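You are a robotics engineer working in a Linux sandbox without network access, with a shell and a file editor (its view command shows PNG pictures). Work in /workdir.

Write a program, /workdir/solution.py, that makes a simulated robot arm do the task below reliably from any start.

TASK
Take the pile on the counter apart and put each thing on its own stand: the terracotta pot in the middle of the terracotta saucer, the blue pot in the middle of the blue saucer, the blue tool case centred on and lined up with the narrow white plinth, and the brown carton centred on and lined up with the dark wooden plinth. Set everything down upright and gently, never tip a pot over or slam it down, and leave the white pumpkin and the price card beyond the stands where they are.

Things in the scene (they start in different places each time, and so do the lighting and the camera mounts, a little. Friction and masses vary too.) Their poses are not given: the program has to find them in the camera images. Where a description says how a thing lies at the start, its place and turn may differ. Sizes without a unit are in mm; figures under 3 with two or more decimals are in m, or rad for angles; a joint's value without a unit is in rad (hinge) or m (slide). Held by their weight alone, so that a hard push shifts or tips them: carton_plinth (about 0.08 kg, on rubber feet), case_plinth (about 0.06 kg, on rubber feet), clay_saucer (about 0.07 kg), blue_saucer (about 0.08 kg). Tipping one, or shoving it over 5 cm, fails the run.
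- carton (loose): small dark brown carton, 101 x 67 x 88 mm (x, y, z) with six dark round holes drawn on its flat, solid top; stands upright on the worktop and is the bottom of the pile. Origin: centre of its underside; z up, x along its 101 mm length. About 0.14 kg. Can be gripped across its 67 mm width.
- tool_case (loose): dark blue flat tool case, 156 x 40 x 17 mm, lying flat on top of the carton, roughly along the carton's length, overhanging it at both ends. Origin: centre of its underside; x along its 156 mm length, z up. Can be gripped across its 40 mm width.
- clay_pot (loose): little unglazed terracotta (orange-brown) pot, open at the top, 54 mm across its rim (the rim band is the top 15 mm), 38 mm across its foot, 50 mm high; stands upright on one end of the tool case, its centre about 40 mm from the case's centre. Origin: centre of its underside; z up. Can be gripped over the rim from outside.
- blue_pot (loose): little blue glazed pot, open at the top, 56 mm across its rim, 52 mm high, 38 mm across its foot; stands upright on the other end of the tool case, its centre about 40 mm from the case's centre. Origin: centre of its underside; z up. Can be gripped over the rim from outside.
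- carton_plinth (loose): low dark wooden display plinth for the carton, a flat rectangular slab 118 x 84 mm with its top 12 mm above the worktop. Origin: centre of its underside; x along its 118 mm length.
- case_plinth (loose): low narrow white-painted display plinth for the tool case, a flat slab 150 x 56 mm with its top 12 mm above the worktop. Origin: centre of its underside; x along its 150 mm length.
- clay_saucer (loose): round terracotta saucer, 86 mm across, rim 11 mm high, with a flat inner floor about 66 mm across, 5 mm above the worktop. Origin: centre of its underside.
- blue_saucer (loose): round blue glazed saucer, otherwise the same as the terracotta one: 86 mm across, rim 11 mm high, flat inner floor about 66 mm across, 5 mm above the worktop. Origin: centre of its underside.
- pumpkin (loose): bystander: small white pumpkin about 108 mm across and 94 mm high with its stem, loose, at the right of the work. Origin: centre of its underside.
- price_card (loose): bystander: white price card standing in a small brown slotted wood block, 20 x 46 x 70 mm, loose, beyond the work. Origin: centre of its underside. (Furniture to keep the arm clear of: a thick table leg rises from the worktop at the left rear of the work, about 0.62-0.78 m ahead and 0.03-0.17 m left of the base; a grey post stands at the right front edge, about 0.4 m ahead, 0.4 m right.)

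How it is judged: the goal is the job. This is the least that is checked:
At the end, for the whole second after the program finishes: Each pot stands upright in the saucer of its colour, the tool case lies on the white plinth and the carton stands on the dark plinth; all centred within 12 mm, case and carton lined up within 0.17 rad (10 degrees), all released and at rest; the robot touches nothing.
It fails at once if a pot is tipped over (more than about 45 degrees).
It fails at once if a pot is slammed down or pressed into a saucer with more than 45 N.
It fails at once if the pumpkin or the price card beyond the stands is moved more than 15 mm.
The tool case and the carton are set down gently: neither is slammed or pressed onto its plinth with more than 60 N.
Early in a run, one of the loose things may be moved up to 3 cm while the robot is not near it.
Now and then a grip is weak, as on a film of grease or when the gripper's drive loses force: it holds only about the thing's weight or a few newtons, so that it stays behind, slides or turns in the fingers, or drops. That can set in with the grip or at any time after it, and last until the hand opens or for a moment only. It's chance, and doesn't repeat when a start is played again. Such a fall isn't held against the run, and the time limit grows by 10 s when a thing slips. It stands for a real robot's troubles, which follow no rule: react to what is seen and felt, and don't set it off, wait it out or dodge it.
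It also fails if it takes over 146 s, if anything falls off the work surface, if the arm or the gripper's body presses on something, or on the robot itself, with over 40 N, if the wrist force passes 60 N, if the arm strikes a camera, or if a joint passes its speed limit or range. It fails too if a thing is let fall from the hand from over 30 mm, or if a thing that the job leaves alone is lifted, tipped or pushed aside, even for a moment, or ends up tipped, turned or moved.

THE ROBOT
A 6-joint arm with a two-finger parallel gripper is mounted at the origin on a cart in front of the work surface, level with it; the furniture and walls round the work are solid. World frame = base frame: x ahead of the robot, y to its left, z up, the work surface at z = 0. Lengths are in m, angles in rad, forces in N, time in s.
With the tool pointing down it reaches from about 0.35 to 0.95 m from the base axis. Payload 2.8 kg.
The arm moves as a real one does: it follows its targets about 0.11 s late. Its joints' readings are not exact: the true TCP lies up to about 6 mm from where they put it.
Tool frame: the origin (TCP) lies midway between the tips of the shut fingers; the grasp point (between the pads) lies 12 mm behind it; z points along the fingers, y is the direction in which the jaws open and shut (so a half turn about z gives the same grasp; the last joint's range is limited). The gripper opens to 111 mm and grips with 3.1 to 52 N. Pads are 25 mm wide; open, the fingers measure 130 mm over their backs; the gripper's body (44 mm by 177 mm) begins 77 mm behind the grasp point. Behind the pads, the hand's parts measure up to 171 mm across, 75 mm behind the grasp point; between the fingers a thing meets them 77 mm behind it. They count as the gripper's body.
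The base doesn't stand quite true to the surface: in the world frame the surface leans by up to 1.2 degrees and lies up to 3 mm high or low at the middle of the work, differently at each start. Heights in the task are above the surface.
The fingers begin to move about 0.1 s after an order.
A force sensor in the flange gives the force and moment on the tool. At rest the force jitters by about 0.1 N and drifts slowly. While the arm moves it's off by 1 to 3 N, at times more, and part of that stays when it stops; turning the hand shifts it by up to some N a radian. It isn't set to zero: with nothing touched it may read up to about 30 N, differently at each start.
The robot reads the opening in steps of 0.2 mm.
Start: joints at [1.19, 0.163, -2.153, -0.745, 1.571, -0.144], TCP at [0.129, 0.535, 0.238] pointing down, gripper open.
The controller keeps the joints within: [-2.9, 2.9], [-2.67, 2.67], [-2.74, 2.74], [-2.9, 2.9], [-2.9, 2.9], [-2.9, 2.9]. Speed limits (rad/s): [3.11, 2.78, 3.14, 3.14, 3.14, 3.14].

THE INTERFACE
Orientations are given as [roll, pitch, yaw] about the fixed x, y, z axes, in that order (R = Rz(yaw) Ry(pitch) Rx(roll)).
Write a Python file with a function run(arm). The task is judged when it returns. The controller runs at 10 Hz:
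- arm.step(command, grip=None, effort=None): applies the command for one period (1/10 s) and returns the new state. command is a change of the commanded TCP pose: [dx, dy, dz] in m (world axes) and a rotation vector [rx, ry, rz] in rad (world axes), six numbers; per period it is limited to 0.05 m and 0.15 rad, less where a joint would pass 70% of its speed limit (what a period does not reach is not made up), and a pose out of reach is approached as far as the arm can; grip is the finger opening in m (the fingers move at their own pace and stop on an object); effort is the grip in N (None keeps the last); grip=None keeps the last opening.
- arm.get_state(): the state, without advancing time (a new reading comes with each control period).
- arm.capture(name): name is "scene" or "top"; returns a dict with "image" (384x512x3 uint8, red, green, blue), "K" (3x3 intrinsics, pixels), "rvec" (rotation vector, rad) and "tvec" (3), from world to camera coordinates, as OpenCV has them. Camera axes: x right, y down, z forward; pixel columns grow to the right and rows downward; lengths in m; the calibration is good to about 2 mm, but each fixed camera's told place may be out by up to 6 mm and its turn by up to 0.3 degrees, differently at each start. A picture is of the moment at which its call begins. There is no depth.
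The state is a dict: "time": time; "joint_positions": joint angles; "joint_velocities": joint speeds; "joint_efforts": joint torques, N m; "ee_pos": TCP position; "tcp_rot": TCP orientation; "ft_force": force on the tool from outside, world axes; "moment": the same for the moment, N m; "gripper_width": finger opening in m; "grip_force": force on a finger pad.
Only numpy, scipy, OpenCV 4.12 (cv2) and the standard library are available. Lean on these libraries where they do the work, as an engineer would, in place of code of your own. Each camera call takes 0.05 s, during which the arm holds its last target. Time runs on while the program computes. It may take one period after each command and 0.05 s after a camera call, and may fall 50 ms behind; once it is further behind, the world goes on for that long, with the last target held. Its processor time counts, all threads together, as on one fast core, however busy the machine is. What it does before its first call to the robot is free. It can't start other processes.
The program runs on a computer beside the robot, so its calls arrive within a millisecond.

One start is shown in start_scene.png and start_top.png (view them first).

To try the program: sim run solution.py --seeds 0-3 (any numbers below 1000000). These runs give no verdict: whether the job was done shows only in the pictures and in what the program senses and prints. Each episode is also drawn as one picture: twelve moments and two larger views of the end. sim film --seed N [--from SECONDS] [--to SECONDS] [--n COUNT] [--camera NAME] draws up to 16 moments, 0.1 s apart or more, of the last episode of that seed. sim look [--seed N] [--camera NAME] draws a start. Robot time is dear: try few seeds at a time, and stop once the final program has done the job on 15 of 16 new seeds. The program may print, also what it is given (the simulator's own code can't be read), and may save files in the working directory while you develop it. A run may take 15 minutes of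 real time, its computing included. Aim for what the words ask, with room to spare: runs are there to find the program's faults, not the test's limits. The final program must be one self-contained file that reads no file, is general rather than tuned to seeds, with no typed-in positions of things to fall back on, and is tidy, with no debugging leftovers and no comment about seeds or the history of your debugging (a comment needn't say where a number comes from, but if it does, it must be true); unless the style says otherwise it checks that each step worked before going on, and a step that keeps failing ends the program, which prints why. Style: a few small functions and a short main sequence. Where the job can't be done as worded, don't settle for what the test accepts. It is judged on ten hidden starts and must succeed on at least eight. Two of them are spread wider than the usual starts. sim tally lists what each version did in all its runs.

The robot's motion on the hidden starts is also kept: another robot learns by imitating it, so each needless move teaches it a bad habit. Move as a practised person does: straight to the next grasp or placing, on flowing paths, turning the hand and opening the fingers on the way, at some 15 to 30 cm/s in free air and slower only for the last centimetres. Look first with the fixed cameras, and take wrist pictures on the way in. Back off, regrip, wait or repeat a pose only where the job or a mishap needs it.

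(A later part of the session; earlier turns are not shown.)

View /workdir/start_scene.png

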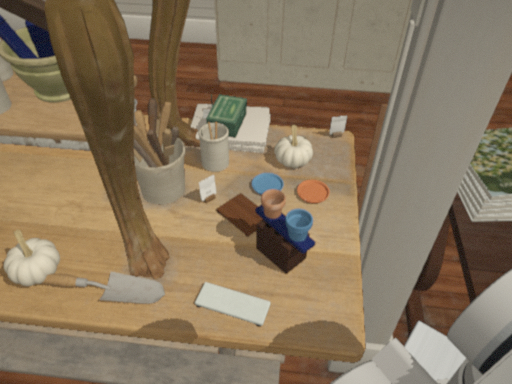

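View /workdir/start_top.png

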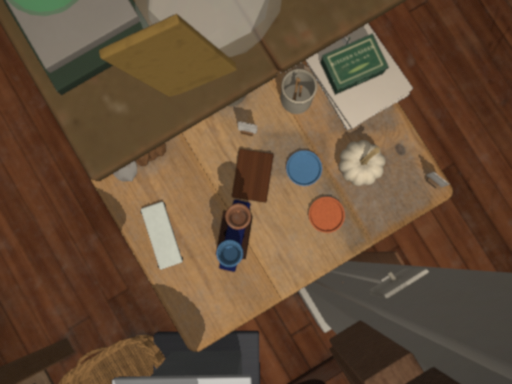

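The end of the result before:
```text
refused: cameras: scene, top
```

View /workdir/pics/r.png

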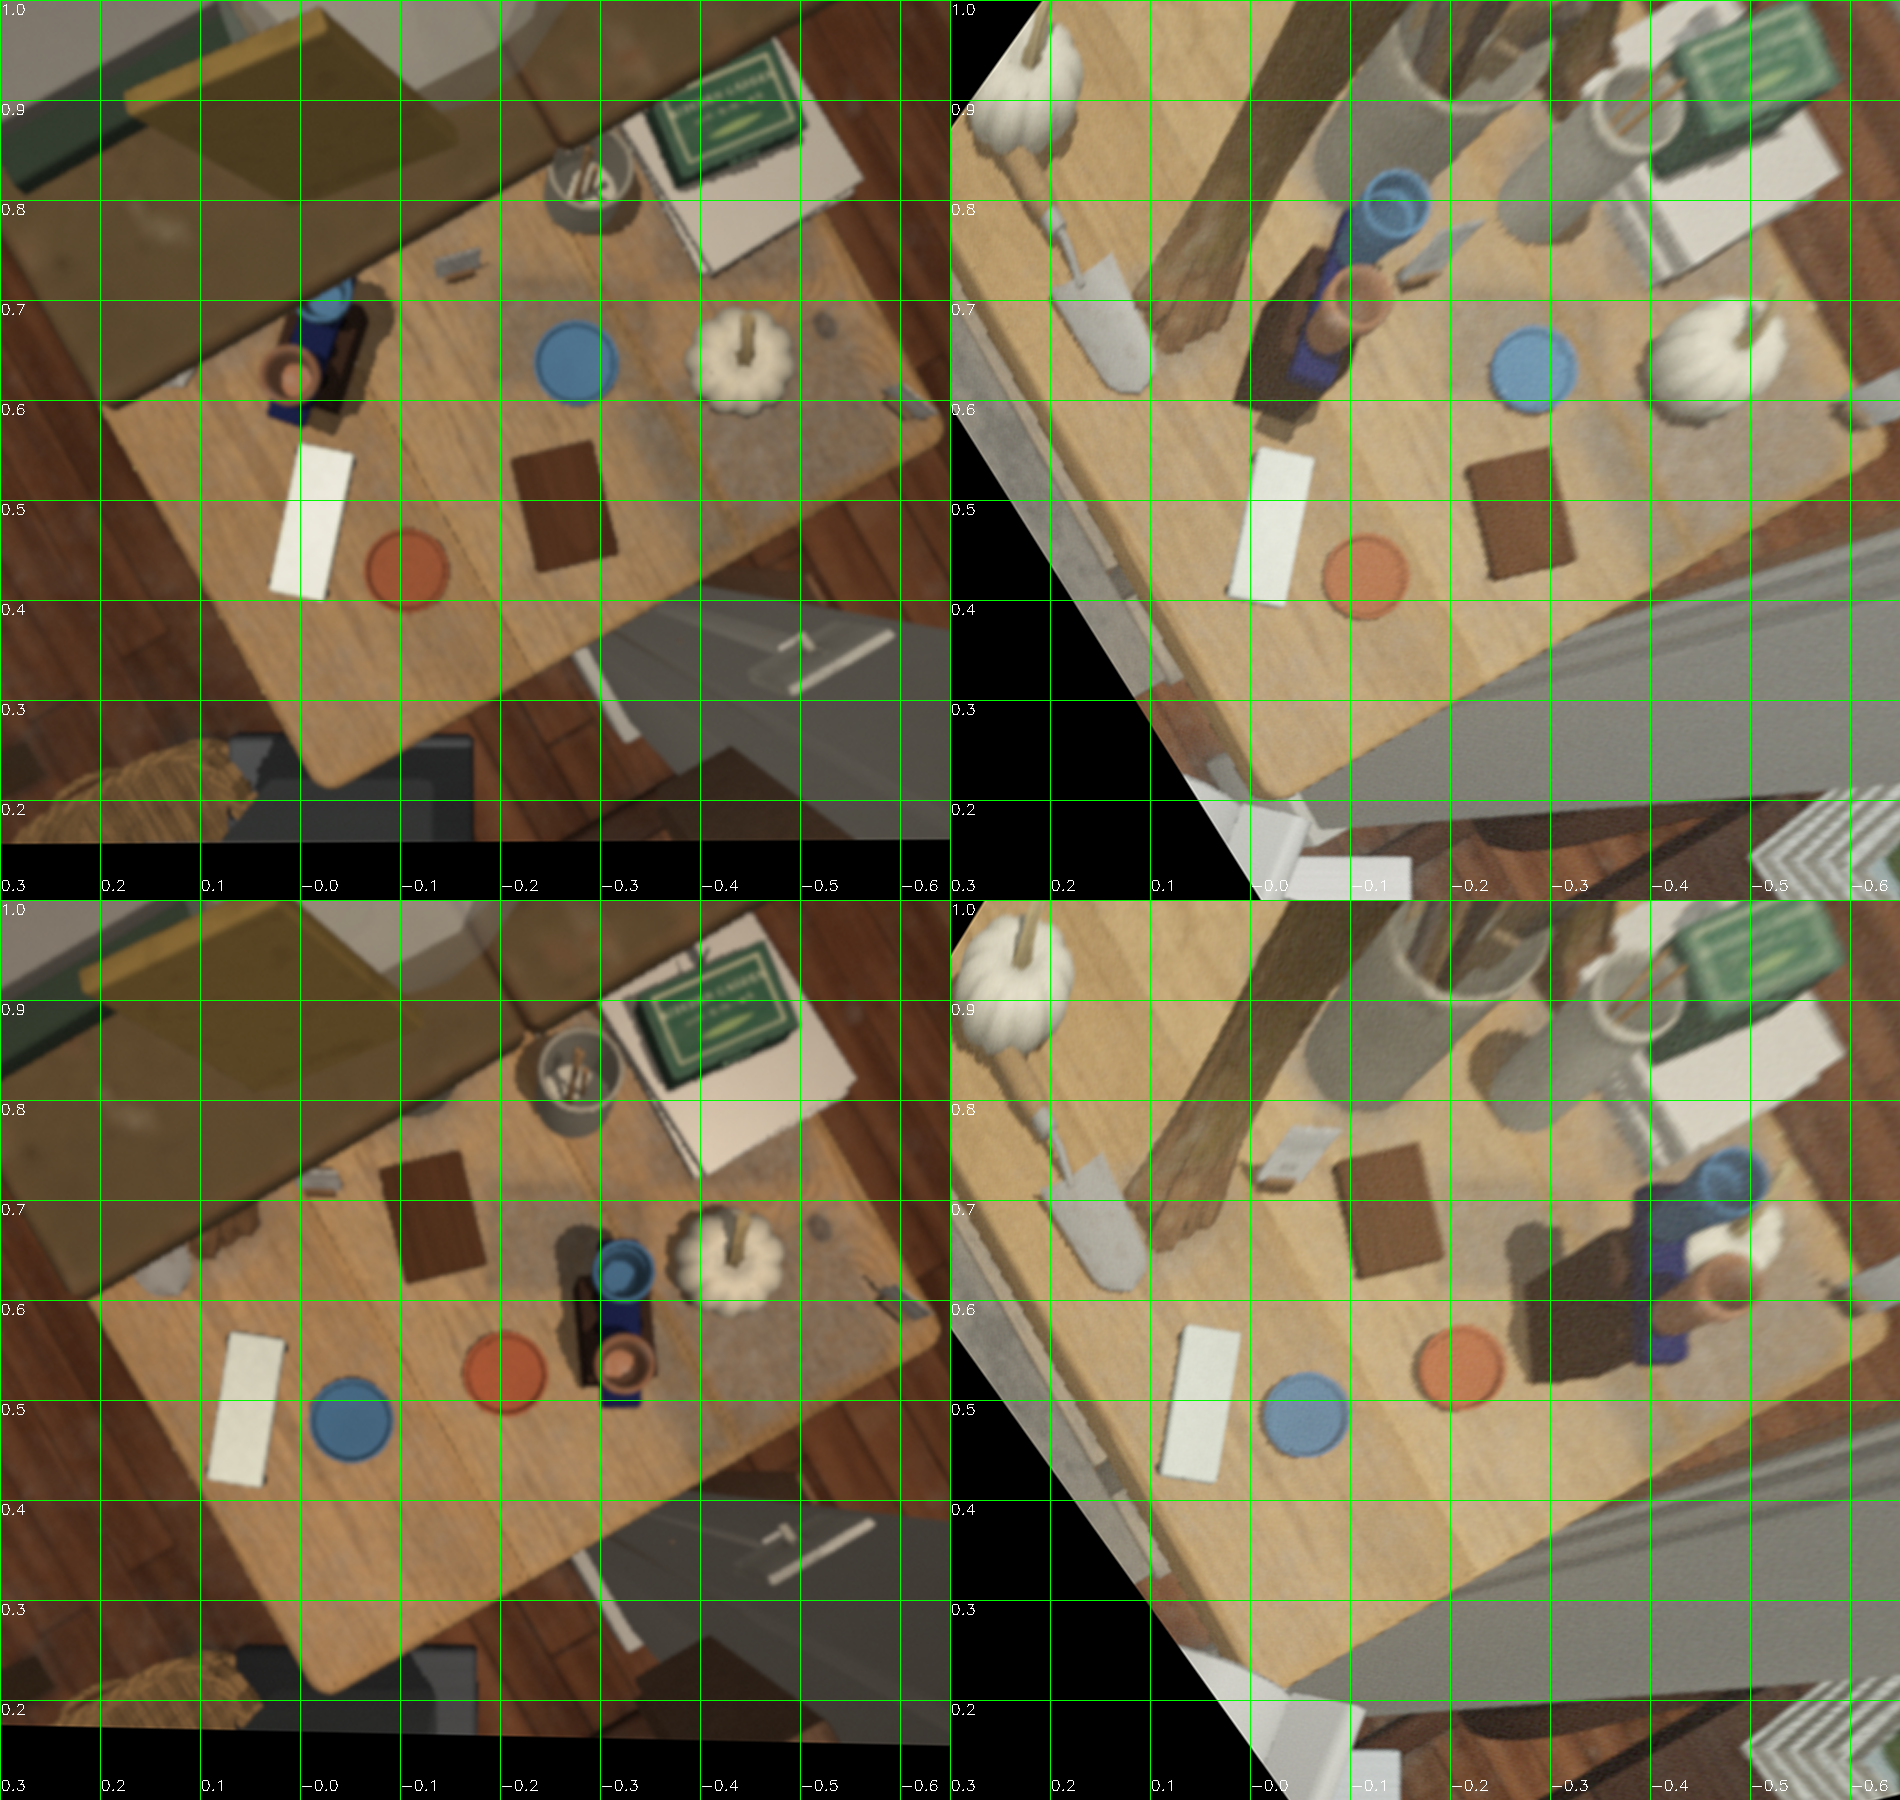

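```bash
cd /workdir; cat > tri.py <<'E'
import pickle,cv2,numpy as np
np.set_printoptions(precision=3,suppress=True)
D=[pickle.load(open(f'data/s{s}.pkl','rb')) for s in range(16)]
def tri(cam,u,v,r=12):
    g=lambda d:cv2.cvtColor(d[cam][0]['image'],cv2.COLOR_RGB2GRAY)
    t=g(D[2])[v-r:v+r+1,u-r:u+r+1];A=np.zeros((3,3));b=np.zeros(3);L=[]
    for d in D:
        u0,v0=max(u-60,0),max(v-60,0)
        m=cv2.matchTemplate(g(d)[v0:v+60,u0:u+60],t,cv2.TM_CCOEFF_NORMED);_,s,_,l=cv2.minMaxLoc(m)
        if s<.85: continue
        c=d[cam][0];R=cv2.Rodrigues(c['rvec'])[0];o=-R.T@c['tvec'];w=R.T@np.linalg.solve(c['K'],[l[0]+r+u0,l[1]+r+v0,1]);w/=np.linalg.norm(w)
        M=np.eye(3)-np.outer(w,w);A+=M;b+=M@o;L.append((M,o))
    p=np.linalg.solve(A,b);print(cam,u,v,p,len(L),np.median([np.linalg.norm(M@(p-o)) for M,o in L]))
tri('top',95,186,8);tri('top',275,75,8);tri('top',55,98);tri('top',101,65);tri('top',385,297);tri('top',197,348);tri('top',328,330);tri('top',348,128)
E
python3 tri.py
cat > surv.py <<'E'
import numpy as np, pickle
from scipy.spatial.transform import Rotation as Ro
def run(arm):
    np.set_printoptions(precision=3,suppress=True)
    s=arm.get_state();p=s['ee_pos'].copy();yaw=s['tcp_rot'][2];log=[]
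    def go(q,y,n,g=None):
        nonlocal p,yaw
        q=np.array(q);w=np.sin(np.pi*(np.arange(n)+.5)/n);w/=w.sum()
        for k in w: s=arm.step(np.r_[(q-p)*k,0,0,(y-yaw)*k],g)
        for k in range(5): s=arm.step(np.zeros(6));print(s['ee_pos'],s['gripper_width'],s['ft_force'])
        p=q;yaw=y;print(s['joint_positions'],s['tcp_rot'])
        log.append(dict(state=s,scene=arm.capture('scene'),top=arm.capture('top')))
    go([.42,.15,.24],.4,22)
    go([.5,-.08,.22],0,14,.08)
    go([.62,-.28,.1],0,14,.056)
    go([.55,-.22,.2],1.0,10,0)
    pickle.dump(log,open('data/surv.pkl','wb'))
E
sim run surv.py --seeds 0; python3 - <<'E'
import pickle,cv2,numpy as np
L=pickle.load(open('/workdir/data/surv.pkl','rb'))
cv2.imwrite('/workdir/pics/a.png',np.vstack([np.hstack([l[n]['image'] for l in L]) for n in('scene','top')])[...,::-1])
E
```

View /workdir/pics/a.png

```text
top 95 186 [0.558 0.092 0.39 ] 14 0.008027757484492509
top 275 75 [ 0.799 -0.233  0.196] 5 0.0067498337814132486
top 55 98 [0.676 0.114 0.538] 16 0.008739813721948694
top 101 65 [0.687 0.013 0.658] 16 0.00934529437623946
top 385 297 [ 0.357 -0.392  0.426] 16 0.006913522536011005
top 197 348 [ 0.224 -0.043  0.05 ] 16 0.004157623854354604
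top 328 330 [ 0.245 -0.346 -0.034] 16 0.005663672188171354
top 348 128 [ 0.717 -0.405  0.034] 12 0.004214819844638763
seed 0: ran (9.7 s)
  peaks (forces smoothed over 0.04 s; joint_speed as a share of its limit): {'wrist_N': 0.67, 'joint_speed': 0.46}
  printed:
    [0.419 0.15  0.241] 0.11093599999999999 [ 12.421  10.572 -23.533]
    [0.42  0.15  0.241] 0.11093599999999999 [ 12.447  10.328 -24.079]
    [0.42  0.15  0.241] 0.11093599999999999 [ 12.396  10.02  -23.802]
    [0.42  0.15  0.241] 0.11093599999999999 [ 12.543  10.056 -23.778]
    [0.42  0.15  0.241] 0.11093599999999999 [ 12.68   10.261 -24.04 ]
    [ 0.166 -0.087 -2.41  -0.753  1.571 -0.234] [ 3.141 -0.001  0.4  ]
    [ 0.499 -0.079  0.22 ] 0.079968 [ 13.755   6.827 -23.798]
    [ 0.5   -0.079  0.22 ] 0.079968 [ 12.934   7.295 -23.972]
    [ 0.5   -0.079  0.22 ] 0.079968 [ 13.455   7.177 -24.042]
    [ 0.5  -0.08  0.22] 0.079968 [ 13.464   7.303 -24.045]
    [ 0.5  -0.08  0.22] 0.079968 [ 13.096   7.275 -23.919]
    [-0.315  0.107 -2.294 -0.83   1.571 -0.315] [-3.141  0.     0.   ]
    [ 0.62  -0.28   0.101] 0.056055999999999995 [ 12.984   6.583 -23.847]
    [ 0.621 -0.28   0.101] 0.056055999999999995 [ 13.371   7.162 -23.954]
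    [ 0.62 -0.28  0.1 ] 0.056055999999999995 [ 13.282   7.265 -23.653]
    [ 0.62 -0.28  0.1 ] 0.056055999999999995 [ 13.406   6.986 -23.579]
    [ 0.62 -0.28  0.1 ] 0.056055999999999995 [ 13.649   7.275 -23.54 ]
    [-0.54   0.675 -1.872 -0.976  1.571 -0.54 ] [-3.141  0.    -0.   ]
    [ 0.553 -0.227  0.205] 0.000392 [  9.886  13.739 -22.981]
    [ 0.551 -0.225  0.203] 0.000392 [  9.302  12.978 -23.639]
    [ 0.551 -0.222  0.202] 0.000392 [ 10.118  13.512 -23.314]
    [ 0.551 -0.221  0.201] 0.000392 [  9.593  13.147 -23.492]
    [ 0.55  -0.22   0.201] 0.000392 [  9.93   12.927 -23.502]
    [-0.515  0.324 -2.08  -0.834  1.571 -1.505] [ 3.141 -0.     0.99 ]
seed 0 drawn, picture: /workdir/pics/film_17_0.png
1 run
```

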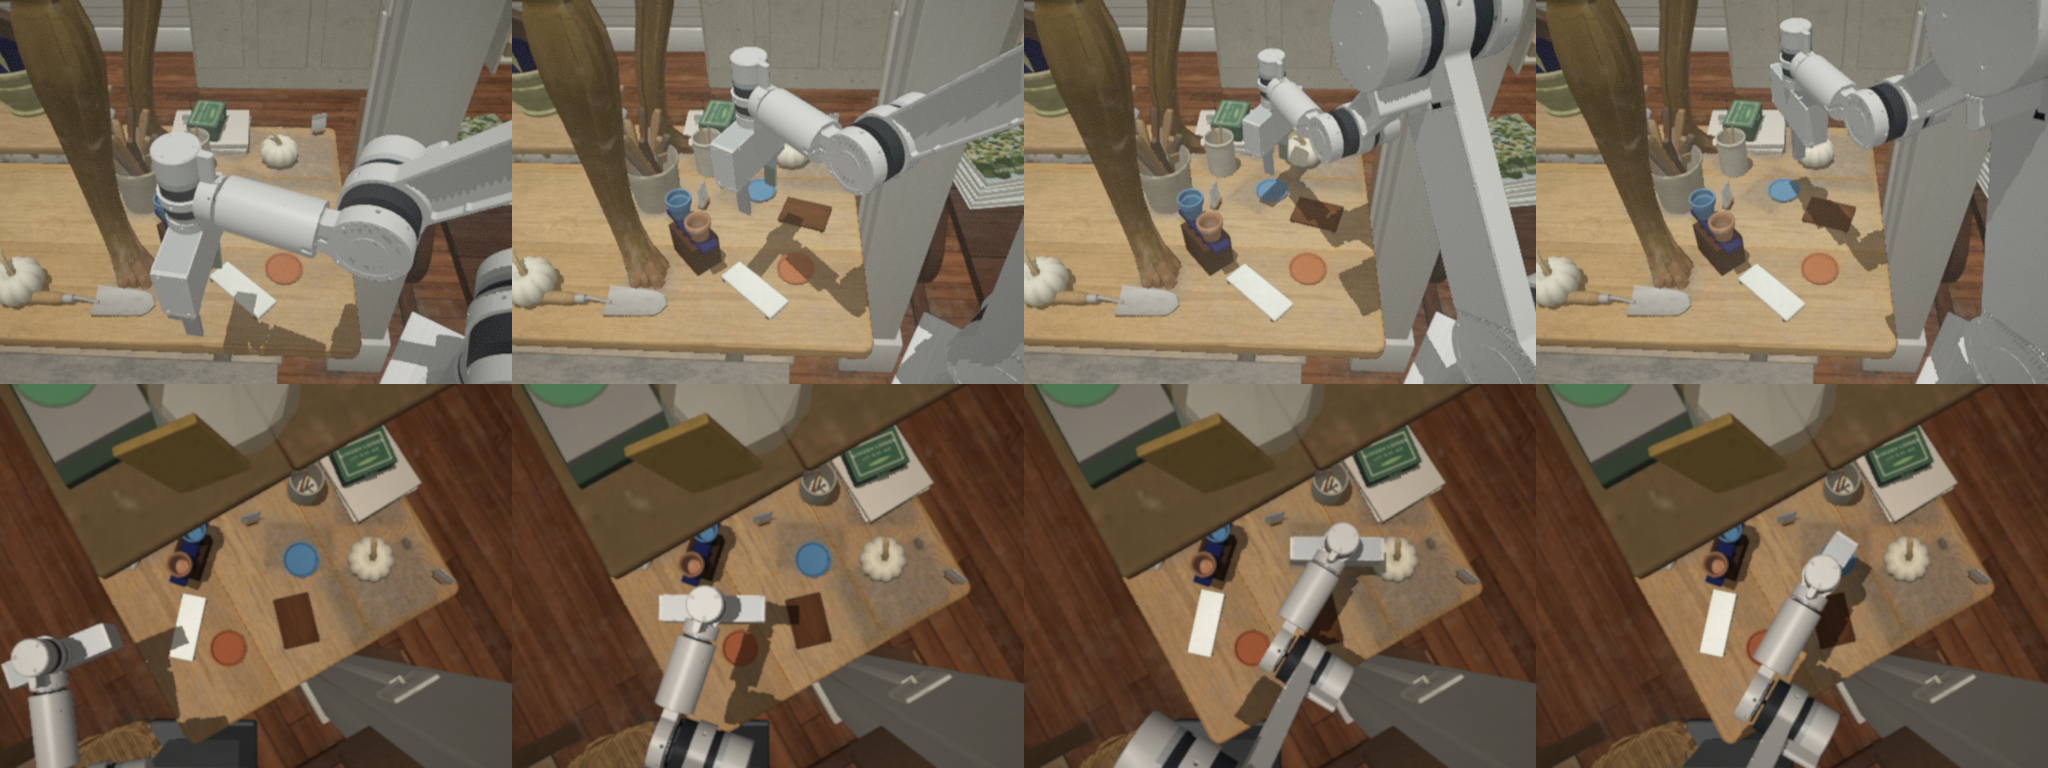

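```bash
cd /workdir; cat > z.py <<'E'
import pickle,cv2,numpy as np
def zoom(im,u0,v0,w,h,k,g=1):
    o=cv2.resize((255*(im[v0:v0+h,u0:u0+w]/255)**g).astype('u1'),None,fx=k,fy=k,interpolation=cv2.INTER_CUBIC)
    for u in range(-(-u0//20)*20,u0+w,20):
        x=int((u-u0+.5)*k);cv2.putText(o,str(u),(x,12),0,.4,(0,255,0))
        for v in range(-(-v0//20)*20,v0+h,20):
            y=int((v-v0+.5)*k);cv2.circle(o,(x,y),1,(0,255,0),-1);cv2.putText(o,str(v),(0,y),0,.4,(0,255,0))
    return o
if __name__=='__main__':
    L=pickle.load(open('/workdir/data/surv.pkl','rb'));d=pickle.load(open('data/s0.pkl','rb'))
    a=np.hstack([zoom(L[2]['top']['image'],220,124,260,260,3,.7),zoom(d['scene'][0]['image'],252,124,260,260,3)])
    b=np.hstack([zoom(L[1]['scene']['image'],180,90,130,130,6),zoom(L[2]['scene']['image'],190,60,130,130,6)])
    cv2.imwrite('pics/a.png',np.vstack([a,b])[...,::-1])
E
python3 z.py
```

View /workdir/pics/a.png

View /workdir/pics/film_17_0.png

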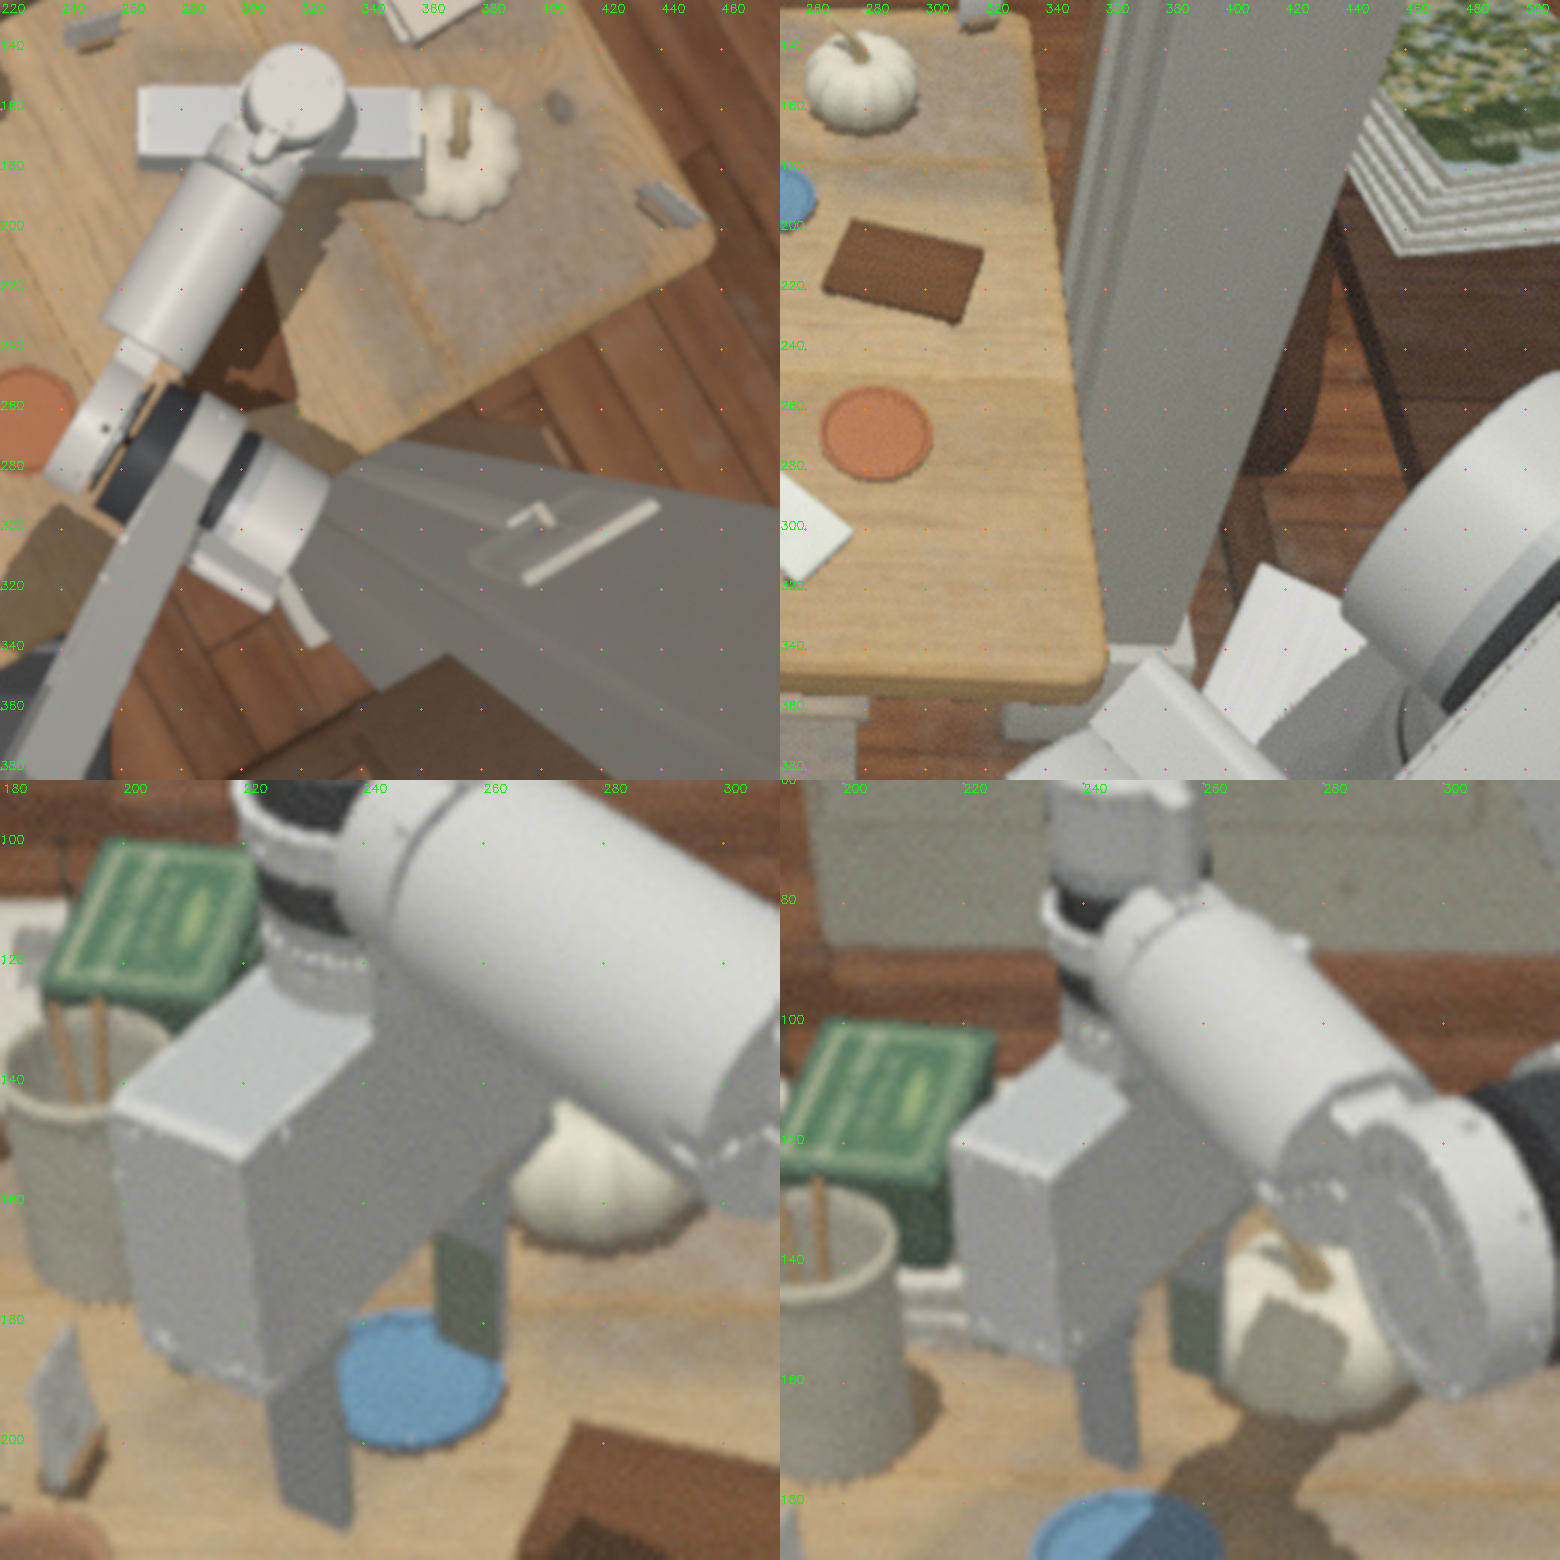

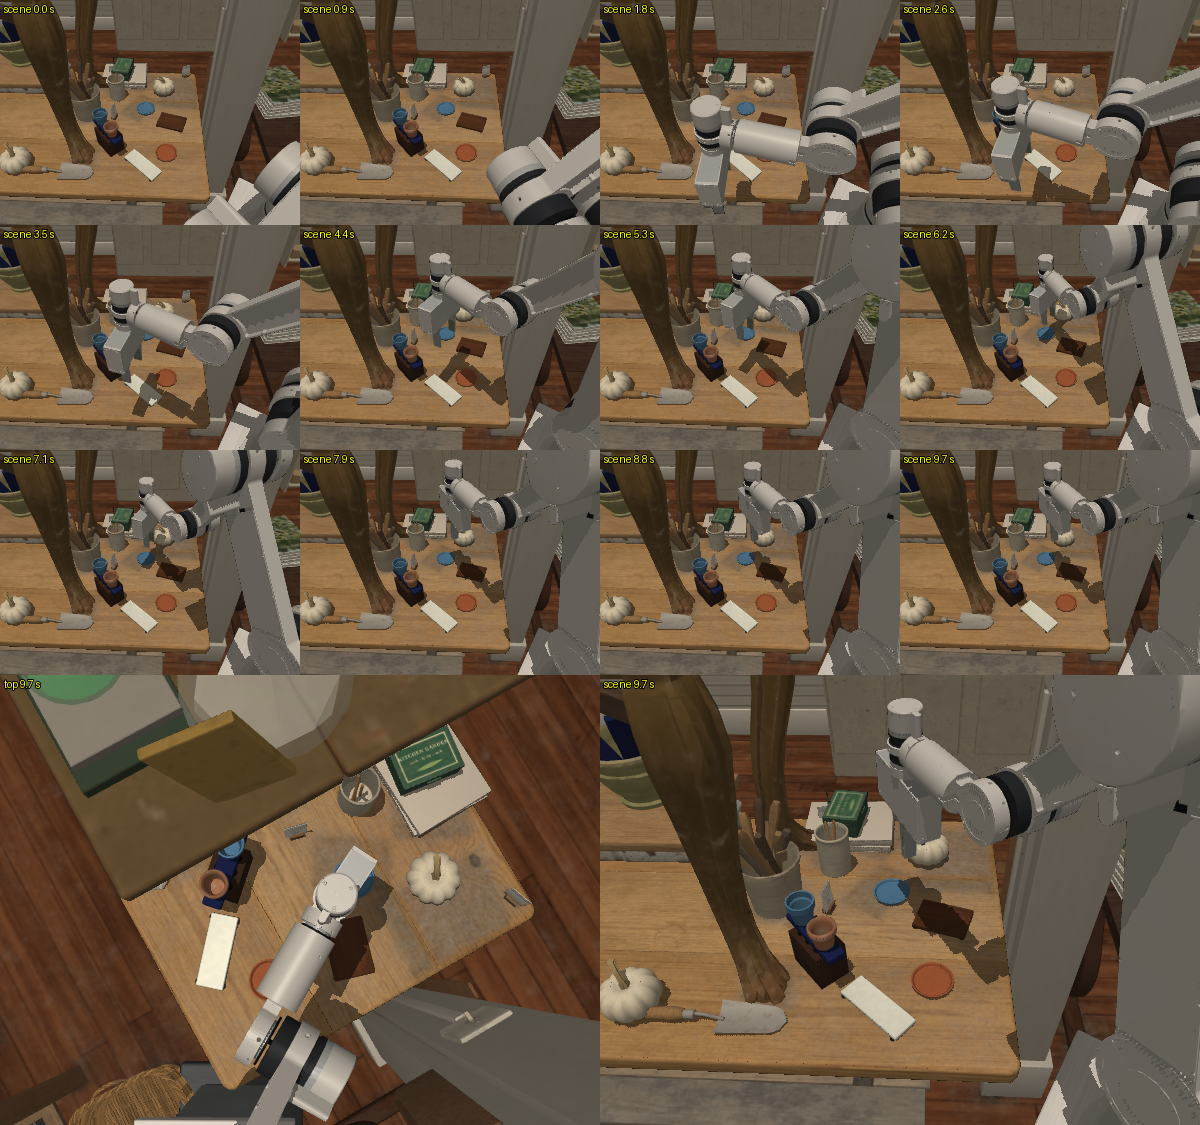

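```bash
cd /workdir; cat > g.py <<'E'
import pickle,cv2,numpy as np
from scipy.optimize import least_squares
from z import zoom
np.set_printoptions(precision=3,suppress=True)
L=pickle.load(open('/workdir/data/surv.pkl','rb'))
def ray(c,u,v):
    R=cv2.Rodrigues(c['rvec'])[0];return -R.T@c['tvec'],R.T@np.linalg.solve(c['K'],[u,v,1])
def at(c,u,v,z):
    o,w=ray(c,u,v);return o+w*(z-o[2])/w[2]
T,S=L[0]['top'],L[0]['scene']
def vert(t,s):
    a,b=ray(T,*t);c,d=ray(S,*s);k=np.linalg.solve(np.c_[b[:2],-d[:2]],(c-a)[:2]);return (a+b*k[0])[:2]
for t in [(480,292),(370,288),(440,360),(440,375),(345,353)]:
    print(t,[vert(t,s) for s in [(352,160),(364,160),(375,160),(440,180)]])
Q=[l['state']['joint_positions'] for l in L]+[[1.1896,0.1631,-2.1538,-0.7445]];P=[l['state']['ee_pos'] for l in L]+[[0.1289, 0.5342, 0.2378]]
def fk(x,q):
    a=q[1];b=q[1]-q[2]
    r=x[0]*np.sin(a)+x[1]*np.sin(b)+x[2];z=x[0]*np.cos(a)+x[1]*np.cos(b)+x[3]
    return np.array([r*np.cos(q[0])-x[4]*np.sin(q[0]),r*np.sin(q[0])+x[4]*np.cos(q[0]),z])
r=least_squares(lambda x:np.concatenate([fk(x,q)-p for q,p in zip(Q,P)]),[.4,.4,.2,0,.08]);print(r.x,abs(r.fun).max())
def tri(t,s):
    a,b=ray(T,*t);c,d=ray(S,*s);k=np.linalg.lstsq(np.c_[b,-d],c-a)[0];return a+b*k[0],c+d*k[1]
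print('cap',tri((319,154),(248,55)),'body',tri((266,176),(234,125)),tri((266,153),(218,119)),'j4',tri((248,266),(297,140)))
q=Q[2][0];R=np.array([[np.cos(q),np.sin(q)],[-np.sin(q),np.cos(q)]])
for z in(.3,.35):
  for p in [(330,284),(309,328),(235,281),(259,245)]: w=at(T,*p,z);print(z,p,w,R@w[:2])
print('leg')
for v,ul,ur in[(260,123,158),(220,106,137),(180,88,126),(140,67,119),(100,46,115),(60,26,110),(30,17,100),(0,20,85)]:
    o,w=ray(S,ur,v);o,w2=ray(S,ul,v);d=.655
    print(v,o+w*d/np.hypot(*w[:2]),o+w2*d/np.hypot(*w2[:2]))
d=pickle.load(open('data/s11.pkl','rb'));e=pickle.load(open('data/s0.pkl','rb'))
cv2.imwrite('pics/a.png',np.vstack([np.hstack([zoom(d['top'][0]['image'],272,244,240,140,4,.7),zoom(e['top'][0]['image'],272,244,240,140,4,.7)]),np.hstack([zoom(e['scene'][0]['image'],0,0,240,300,4),zoom(e['scene'][0]['image'],272,0,240,300,4)])])[...,::-1])
E
python3 g.py
```

View /workdir/pics/a.png

```text
(480, 292) [array([ 0.413, -0.436]), array([ 0.401, -0.5  ]), array([ 0.389, -0.565]), array([ 0.264, -1.248])]
(370, 288) [array([ 0.394, -0.378]), array([ 0.379, -0.423]), array([ 0.364, -0.468]), array([ 0.234, -0.86 ])]
(440, 360) [array([ 0.375, -0.321]), array([ 0.357, -0.35 ]), array([ 0.341, -0.378]), array([ 0.213, -0.592])]
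(440, 375) [array([ 0.371, -0.309]), array([ 0.353, -0.336]), array([ 0.336, -0.361]), array([ 0.209, -0.547])]
(345, 353) [array([ 0.357, -0.266]), array([ 0.338, -0.282]), array([ 0.32 , -0.298]), array([ 0.198, -0.4  ])]
[0.416 0.351 0.219 0.066 0.079] 0.0003781860168184936
cap (array([ 0.624, -0.281,  0.388]), array([ 0.615, -0.287,  0.387])) body (array([ 0.6  , -0.192,  0.279]), array([ 0.594, -0.195,  0.278])) (array([ 0.644, -0.192,  0.278]), array([ 0.636, -0.197,  0.277])) j4 (array([ 0.433, -0.159,  0.329]), array([ 0.43 , -0.161,  0.329]))
0.3 (330, 284) [ 0.4   -0.308  0.3  ] [ 0.501 -0.058]
0.3 (309, 328) [ 0.321 -0.269  0.3  ] [ 0.414 -0.066]
0.3 (235, 281) [ 0.405 -0.135  0.3  ] [0.417 0.092]
0.3 (259, 245) [ 0.47  -0.179  0.3  ] [0.495 0.089]
0.35 (330, 284) [ 0.403 -0.302  0.35 ] [ 0.501 -0.052]
0.35 (309, 328) [ 0.327 -0.265  0.35 ] [ 0.417 -0.059]
0.35 (235, 281) [ 0.407 -0.137  0.35 ] [0.42  0.092]
0.35 (259, 245) [ 0.47  -0.179  0.35 ] [0.495 0.088]
leg
260 [0.662 0.03  0.026] [0.7   0.088 0.066]
220 [0.672 0.044 0.168] [0.702 0.091 0.195]
180 [0.671 0.042 0.276] [0.704 0.094 0.302]
140 [0.666 0.035 0.366] [0.707 0.101 0.394]
100 [0.659 0.026 0.443] [0.711 0.107 0.471]
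60 [0.654 0.019 0.51 ] [0.713 0.11  0.537]
30 [0.655 0.021 0.556] [0.711 0.107 0.578]
0 [0.66  0.028 0.599] [0.702 0.092 0.614]
```

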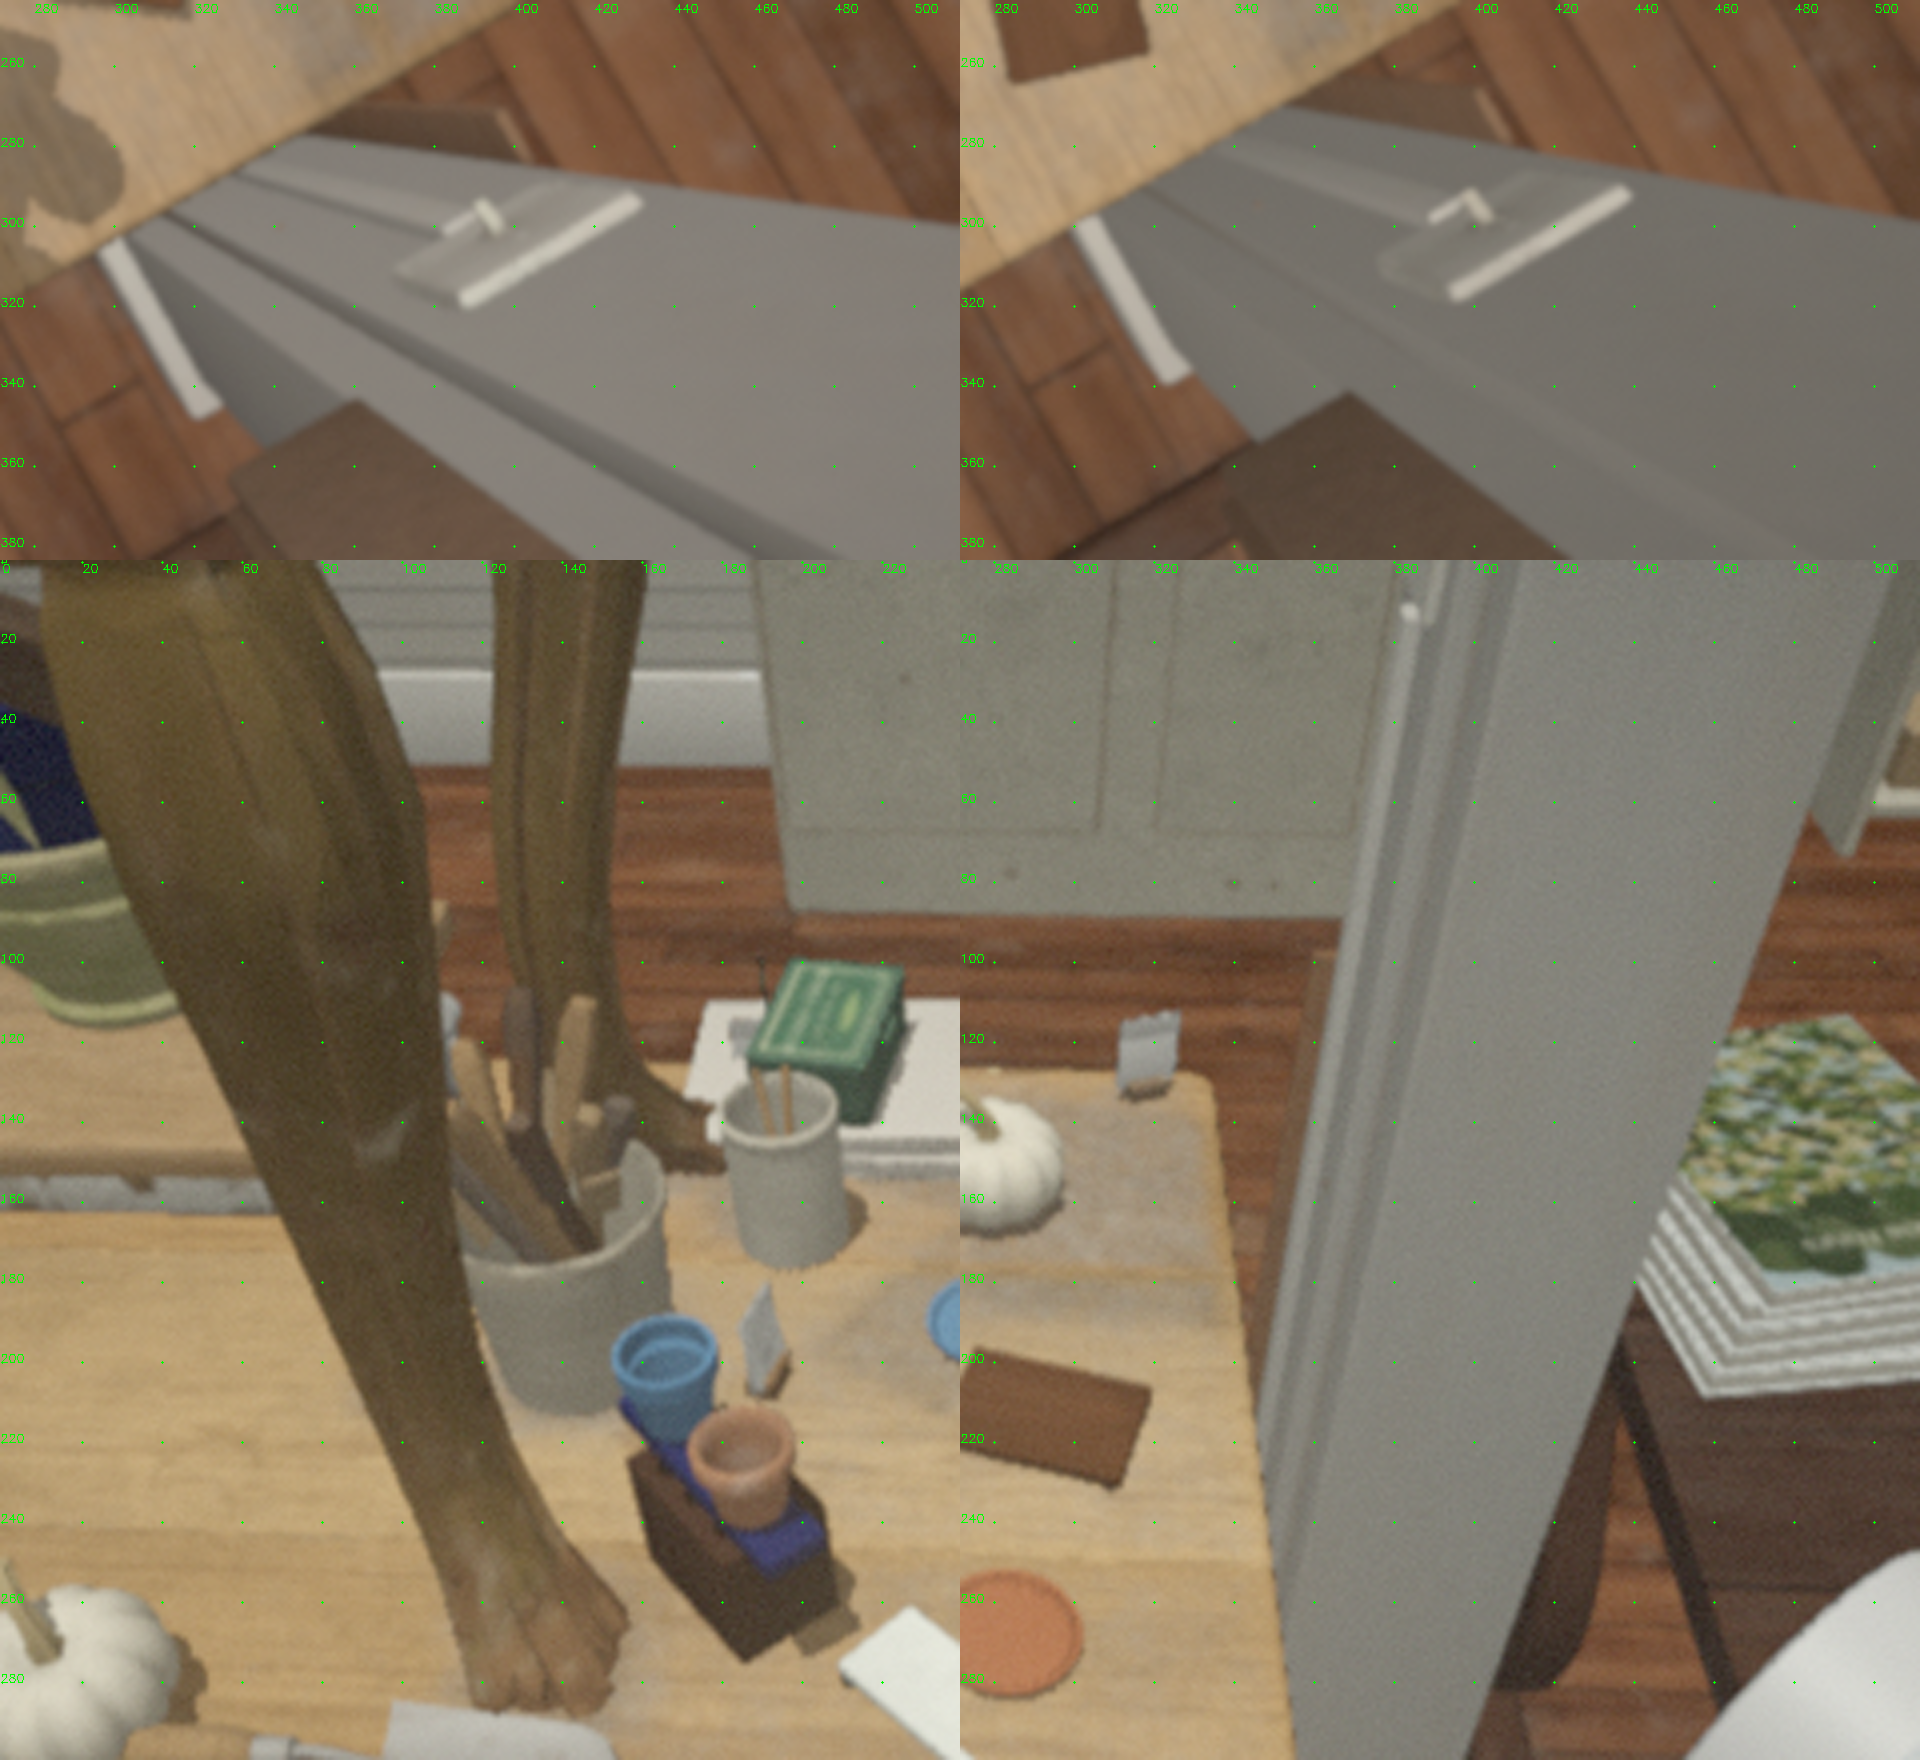

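```bash
cd /workdir; cat > ba.py <<'E'
import pickle,cv2,numpy as np
from scipy.optimize import least_squares
from scipy.sparse import lil_matrix
np.set_printoptions(precision=3,suppress=True)
D=[pickle.load(open(f'data/s{s}.pkl','rb'))['scene'] for s in range(16)]
G=[cv2.cvtColor(((d[0]['image'].astype(float)+d[1]['image'])/2).astype('u1'),cv2.COLOR_RGB2GRAY).astype('f4') for d in D]
def nrm(g):
    l=np.log(g+15);l=cv2.GaussianBlur(l,(0,0),.7)-cv2.GaussianBlur(l,(0,0),5);return np.clip(128+l*250,0,255).astype('u1')
N=[nrm(g) for g in G];K=D[0][0]['K']
R0=[cv2.Rodrigues(d[0]['rvec'])[0] for d in D];O0=[-R.T@d[0]['tvec'] for R,d in zip(R0,D)]
def pr(R,o,P): q=(P-o)@R.T@K.T;return q[:,:2]/q[:,2:]
m=np.full((384,512),255,'u1');m[125:330,150:345]=0;m[240:,330:]=0;m[:260,:160]=0;m[190:,:70]=255;m[:20]=0
p=cv2.goodFeaturesToTrack(N[0],150,.02,8,mask=m)[:,0]
w=np.c_[p,np.ones(len(p))]@np.linalg.inv(K).T@R0[0];P=O0[0]+w*(-O0[0][2]/w[:,2:])
obs=[]
for i in range(16):
    q=pr(R0[i],O0[i],P).astype('f4');q,st,e=cv2.calcOpticalFlowPyrLK(N[0],N[i],p,q,winSize=(13,13),maxLevel=2,flags=cv2.OPTFLOW_USE_INITIAL_FLOW)
    obs.append((q,(st[:,0]>0)&(e[:,0]<14)))
n=len(p)
def cams(x): return [(cv2.Rodrigues(x[6*i:6*i+3])[0]@R0[i],O0[i]+x[6*i+3:6*i+6]) for i in range(16)]
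def f(x):
    X=x[96:].reshape(-1,3)
    return np.concatenate([((pr(R,o,X)-q)*ok[:,None]).ravel()/.3 for (R,o),(q,ok) in zip(cams(x),obs)]+[x[:96]/.012])
S=lil_matrix((32*n+96,96+3*n))
for i in range(16):
    S[2*n*i:2*n*(i+1),6*i:6*i+6]=1
    for j in range(n): S[2*n*i+2*j:2*n*i+2*j+2,96+3*j:99+3*j]=1
for i in range(96):S[32*n+i,i]=1
r=least_squares(f,np.r_[np.zeros(96),P.ravel()],jac_sparsity=S,loss='soft_l1',x_scale='jac',max_nfev=300)
print(np.median(abs(r.fun[r.fun!=0]))*.3);print(r.x[:96].reshape(16,6).std(0));C=cams(r.x)
def sweep(u,v):
    w=C[0][0].T@np.linalg.solve(K,[u,v,1]);ds=np.arange(.5,1.6,.004);X=C[0][1]+ds[:,None]*w;sc=[]
    uv=[pr(R,o,X) for R,o in C]
    for k in range(len(ds)):
        A=np.array([cv2.getRectSubPix(G[i],(7,9),tuple(uv[i][k])).ravel() for i in range(16)]);A-=A.mean(1,keepdims=True);A/=np.linalg.norm(A,axis=1,keepdims=True)+1e-6
        sc.append(np.sort(A@A[0])[4:].mean())
    k=np.argmax(sc);return X[k],round(float(sc[k]),3)
for v,ul,ur in[(260,118,152),(240,112,142),(220,101,130),(200,90,121),(180,79,114),(140,58,110),(100,39,109),(80,30,107),(60,21,104),(30,13,95),(10,10,86)]: print(v,sweep(ul,v),sweep(ur,v))
for uv in [(140,176),(165,160),(145,212),(168,190),(143,110),(117,120),(155,135),(195,145),(209,140),(198,176),(357,140),(370,80),(384,12),(390,100),(468,100)]:print(uv,sweep(*uv))
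E
time python3 ba.py
```

```text
0.16944305283828956
[0.011 0.007 0.008 0.01  0.008 0.009]
260 (array([0.708, 0.1  , 0.065]), 0.95) (array([0.686, 0.033, 0.006]), 0.98)
240 (array([0.704, 0.098, 0.132]), 0.891) (array([0.715, 0.023, 0.048]), 0.977)
220 (array([0.742, 0.083, 0.155]), 0.434) (array([0.739, 0.02 , 0.098]), 0.989)
200 (array([0.776, 0.071, 0.184]), 0.944) (array([ 0.78 , -0.   ,  0.121]), 0.955)
180 (array([0.754, 0.089, 0.264]), 0.983) (array([0.748, 0.022, 0.215]), 0.98)
140 (array([0.737, 0.107, 0.376]), 0.99) (array([0.716, 0.026, 0.33 ]), 0.963)
100 (array([0.725, 0.118, 0.463]), 0.906) (array([0.691, 0.022, 0.421]), 0.94)
80 (array([0.721, 0.12 , 0.498]), 0.832) (array([0.693, 0.013, 0.453]), 0.951)
60 (array([0.795, 0.083, 0.492]), 0.932) (array([ 0.706, -0.001,  0.478]), 0.866)
30 (array([0.725, 0.114, 0.568]), 0.98) (array([0.706, 0.   , 0.528]), 0.923)
10 (array([0.742, 0.098, 0.586]), 0.831) (array([ 0.729, -0.01 ,  0.549]), 0.947)
(140, 176) (array([ 0.767, -0.057,  0.155]), 0.979)
(165, 160) (array([ 0.773, -0.144,  0.136]), 0.911)
(145, 212) (array([ 0.786, -0.059,  0.026]), 0.986)
(168, 190) (array([0.593, 0.025, 0.267]), 0.538)
(143, 110) (array([ 0.824, -0.155,  0.252]), 0.983)
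(117, 120) (array([ 0.844, -0.095,  0.254]), 0.97)
(155, 135) (array([ 0.783, -0.138,  0.21 ]), 0.96)
(195, 145) (array([ 0.742, -0.221,  0.142]), 0.964)
(209, 140) (array([ 0.752, -0.285,  0.111]), 0.951)
(198, 176) (array([ 0.936, -0.421, -0.206]), 0.859)
(357, 140) (array([ 0.428, -0.48 ,  0.113]), 0.984)
(370, 80) (array([ 0.409, -0.441,  0.309]), 0.925)
(384, 12) (array([ 0.394, -0.404,  0.474]), 0.914)
(390, 100) (array([ 0.346, -0.397,  0.304]), 0.952)
(468, 100) (array([ 0.212, -0.499,  0.292]), 0.977)

real	0m4.566s
user	0m5.076s
sys	0m0.112s
```

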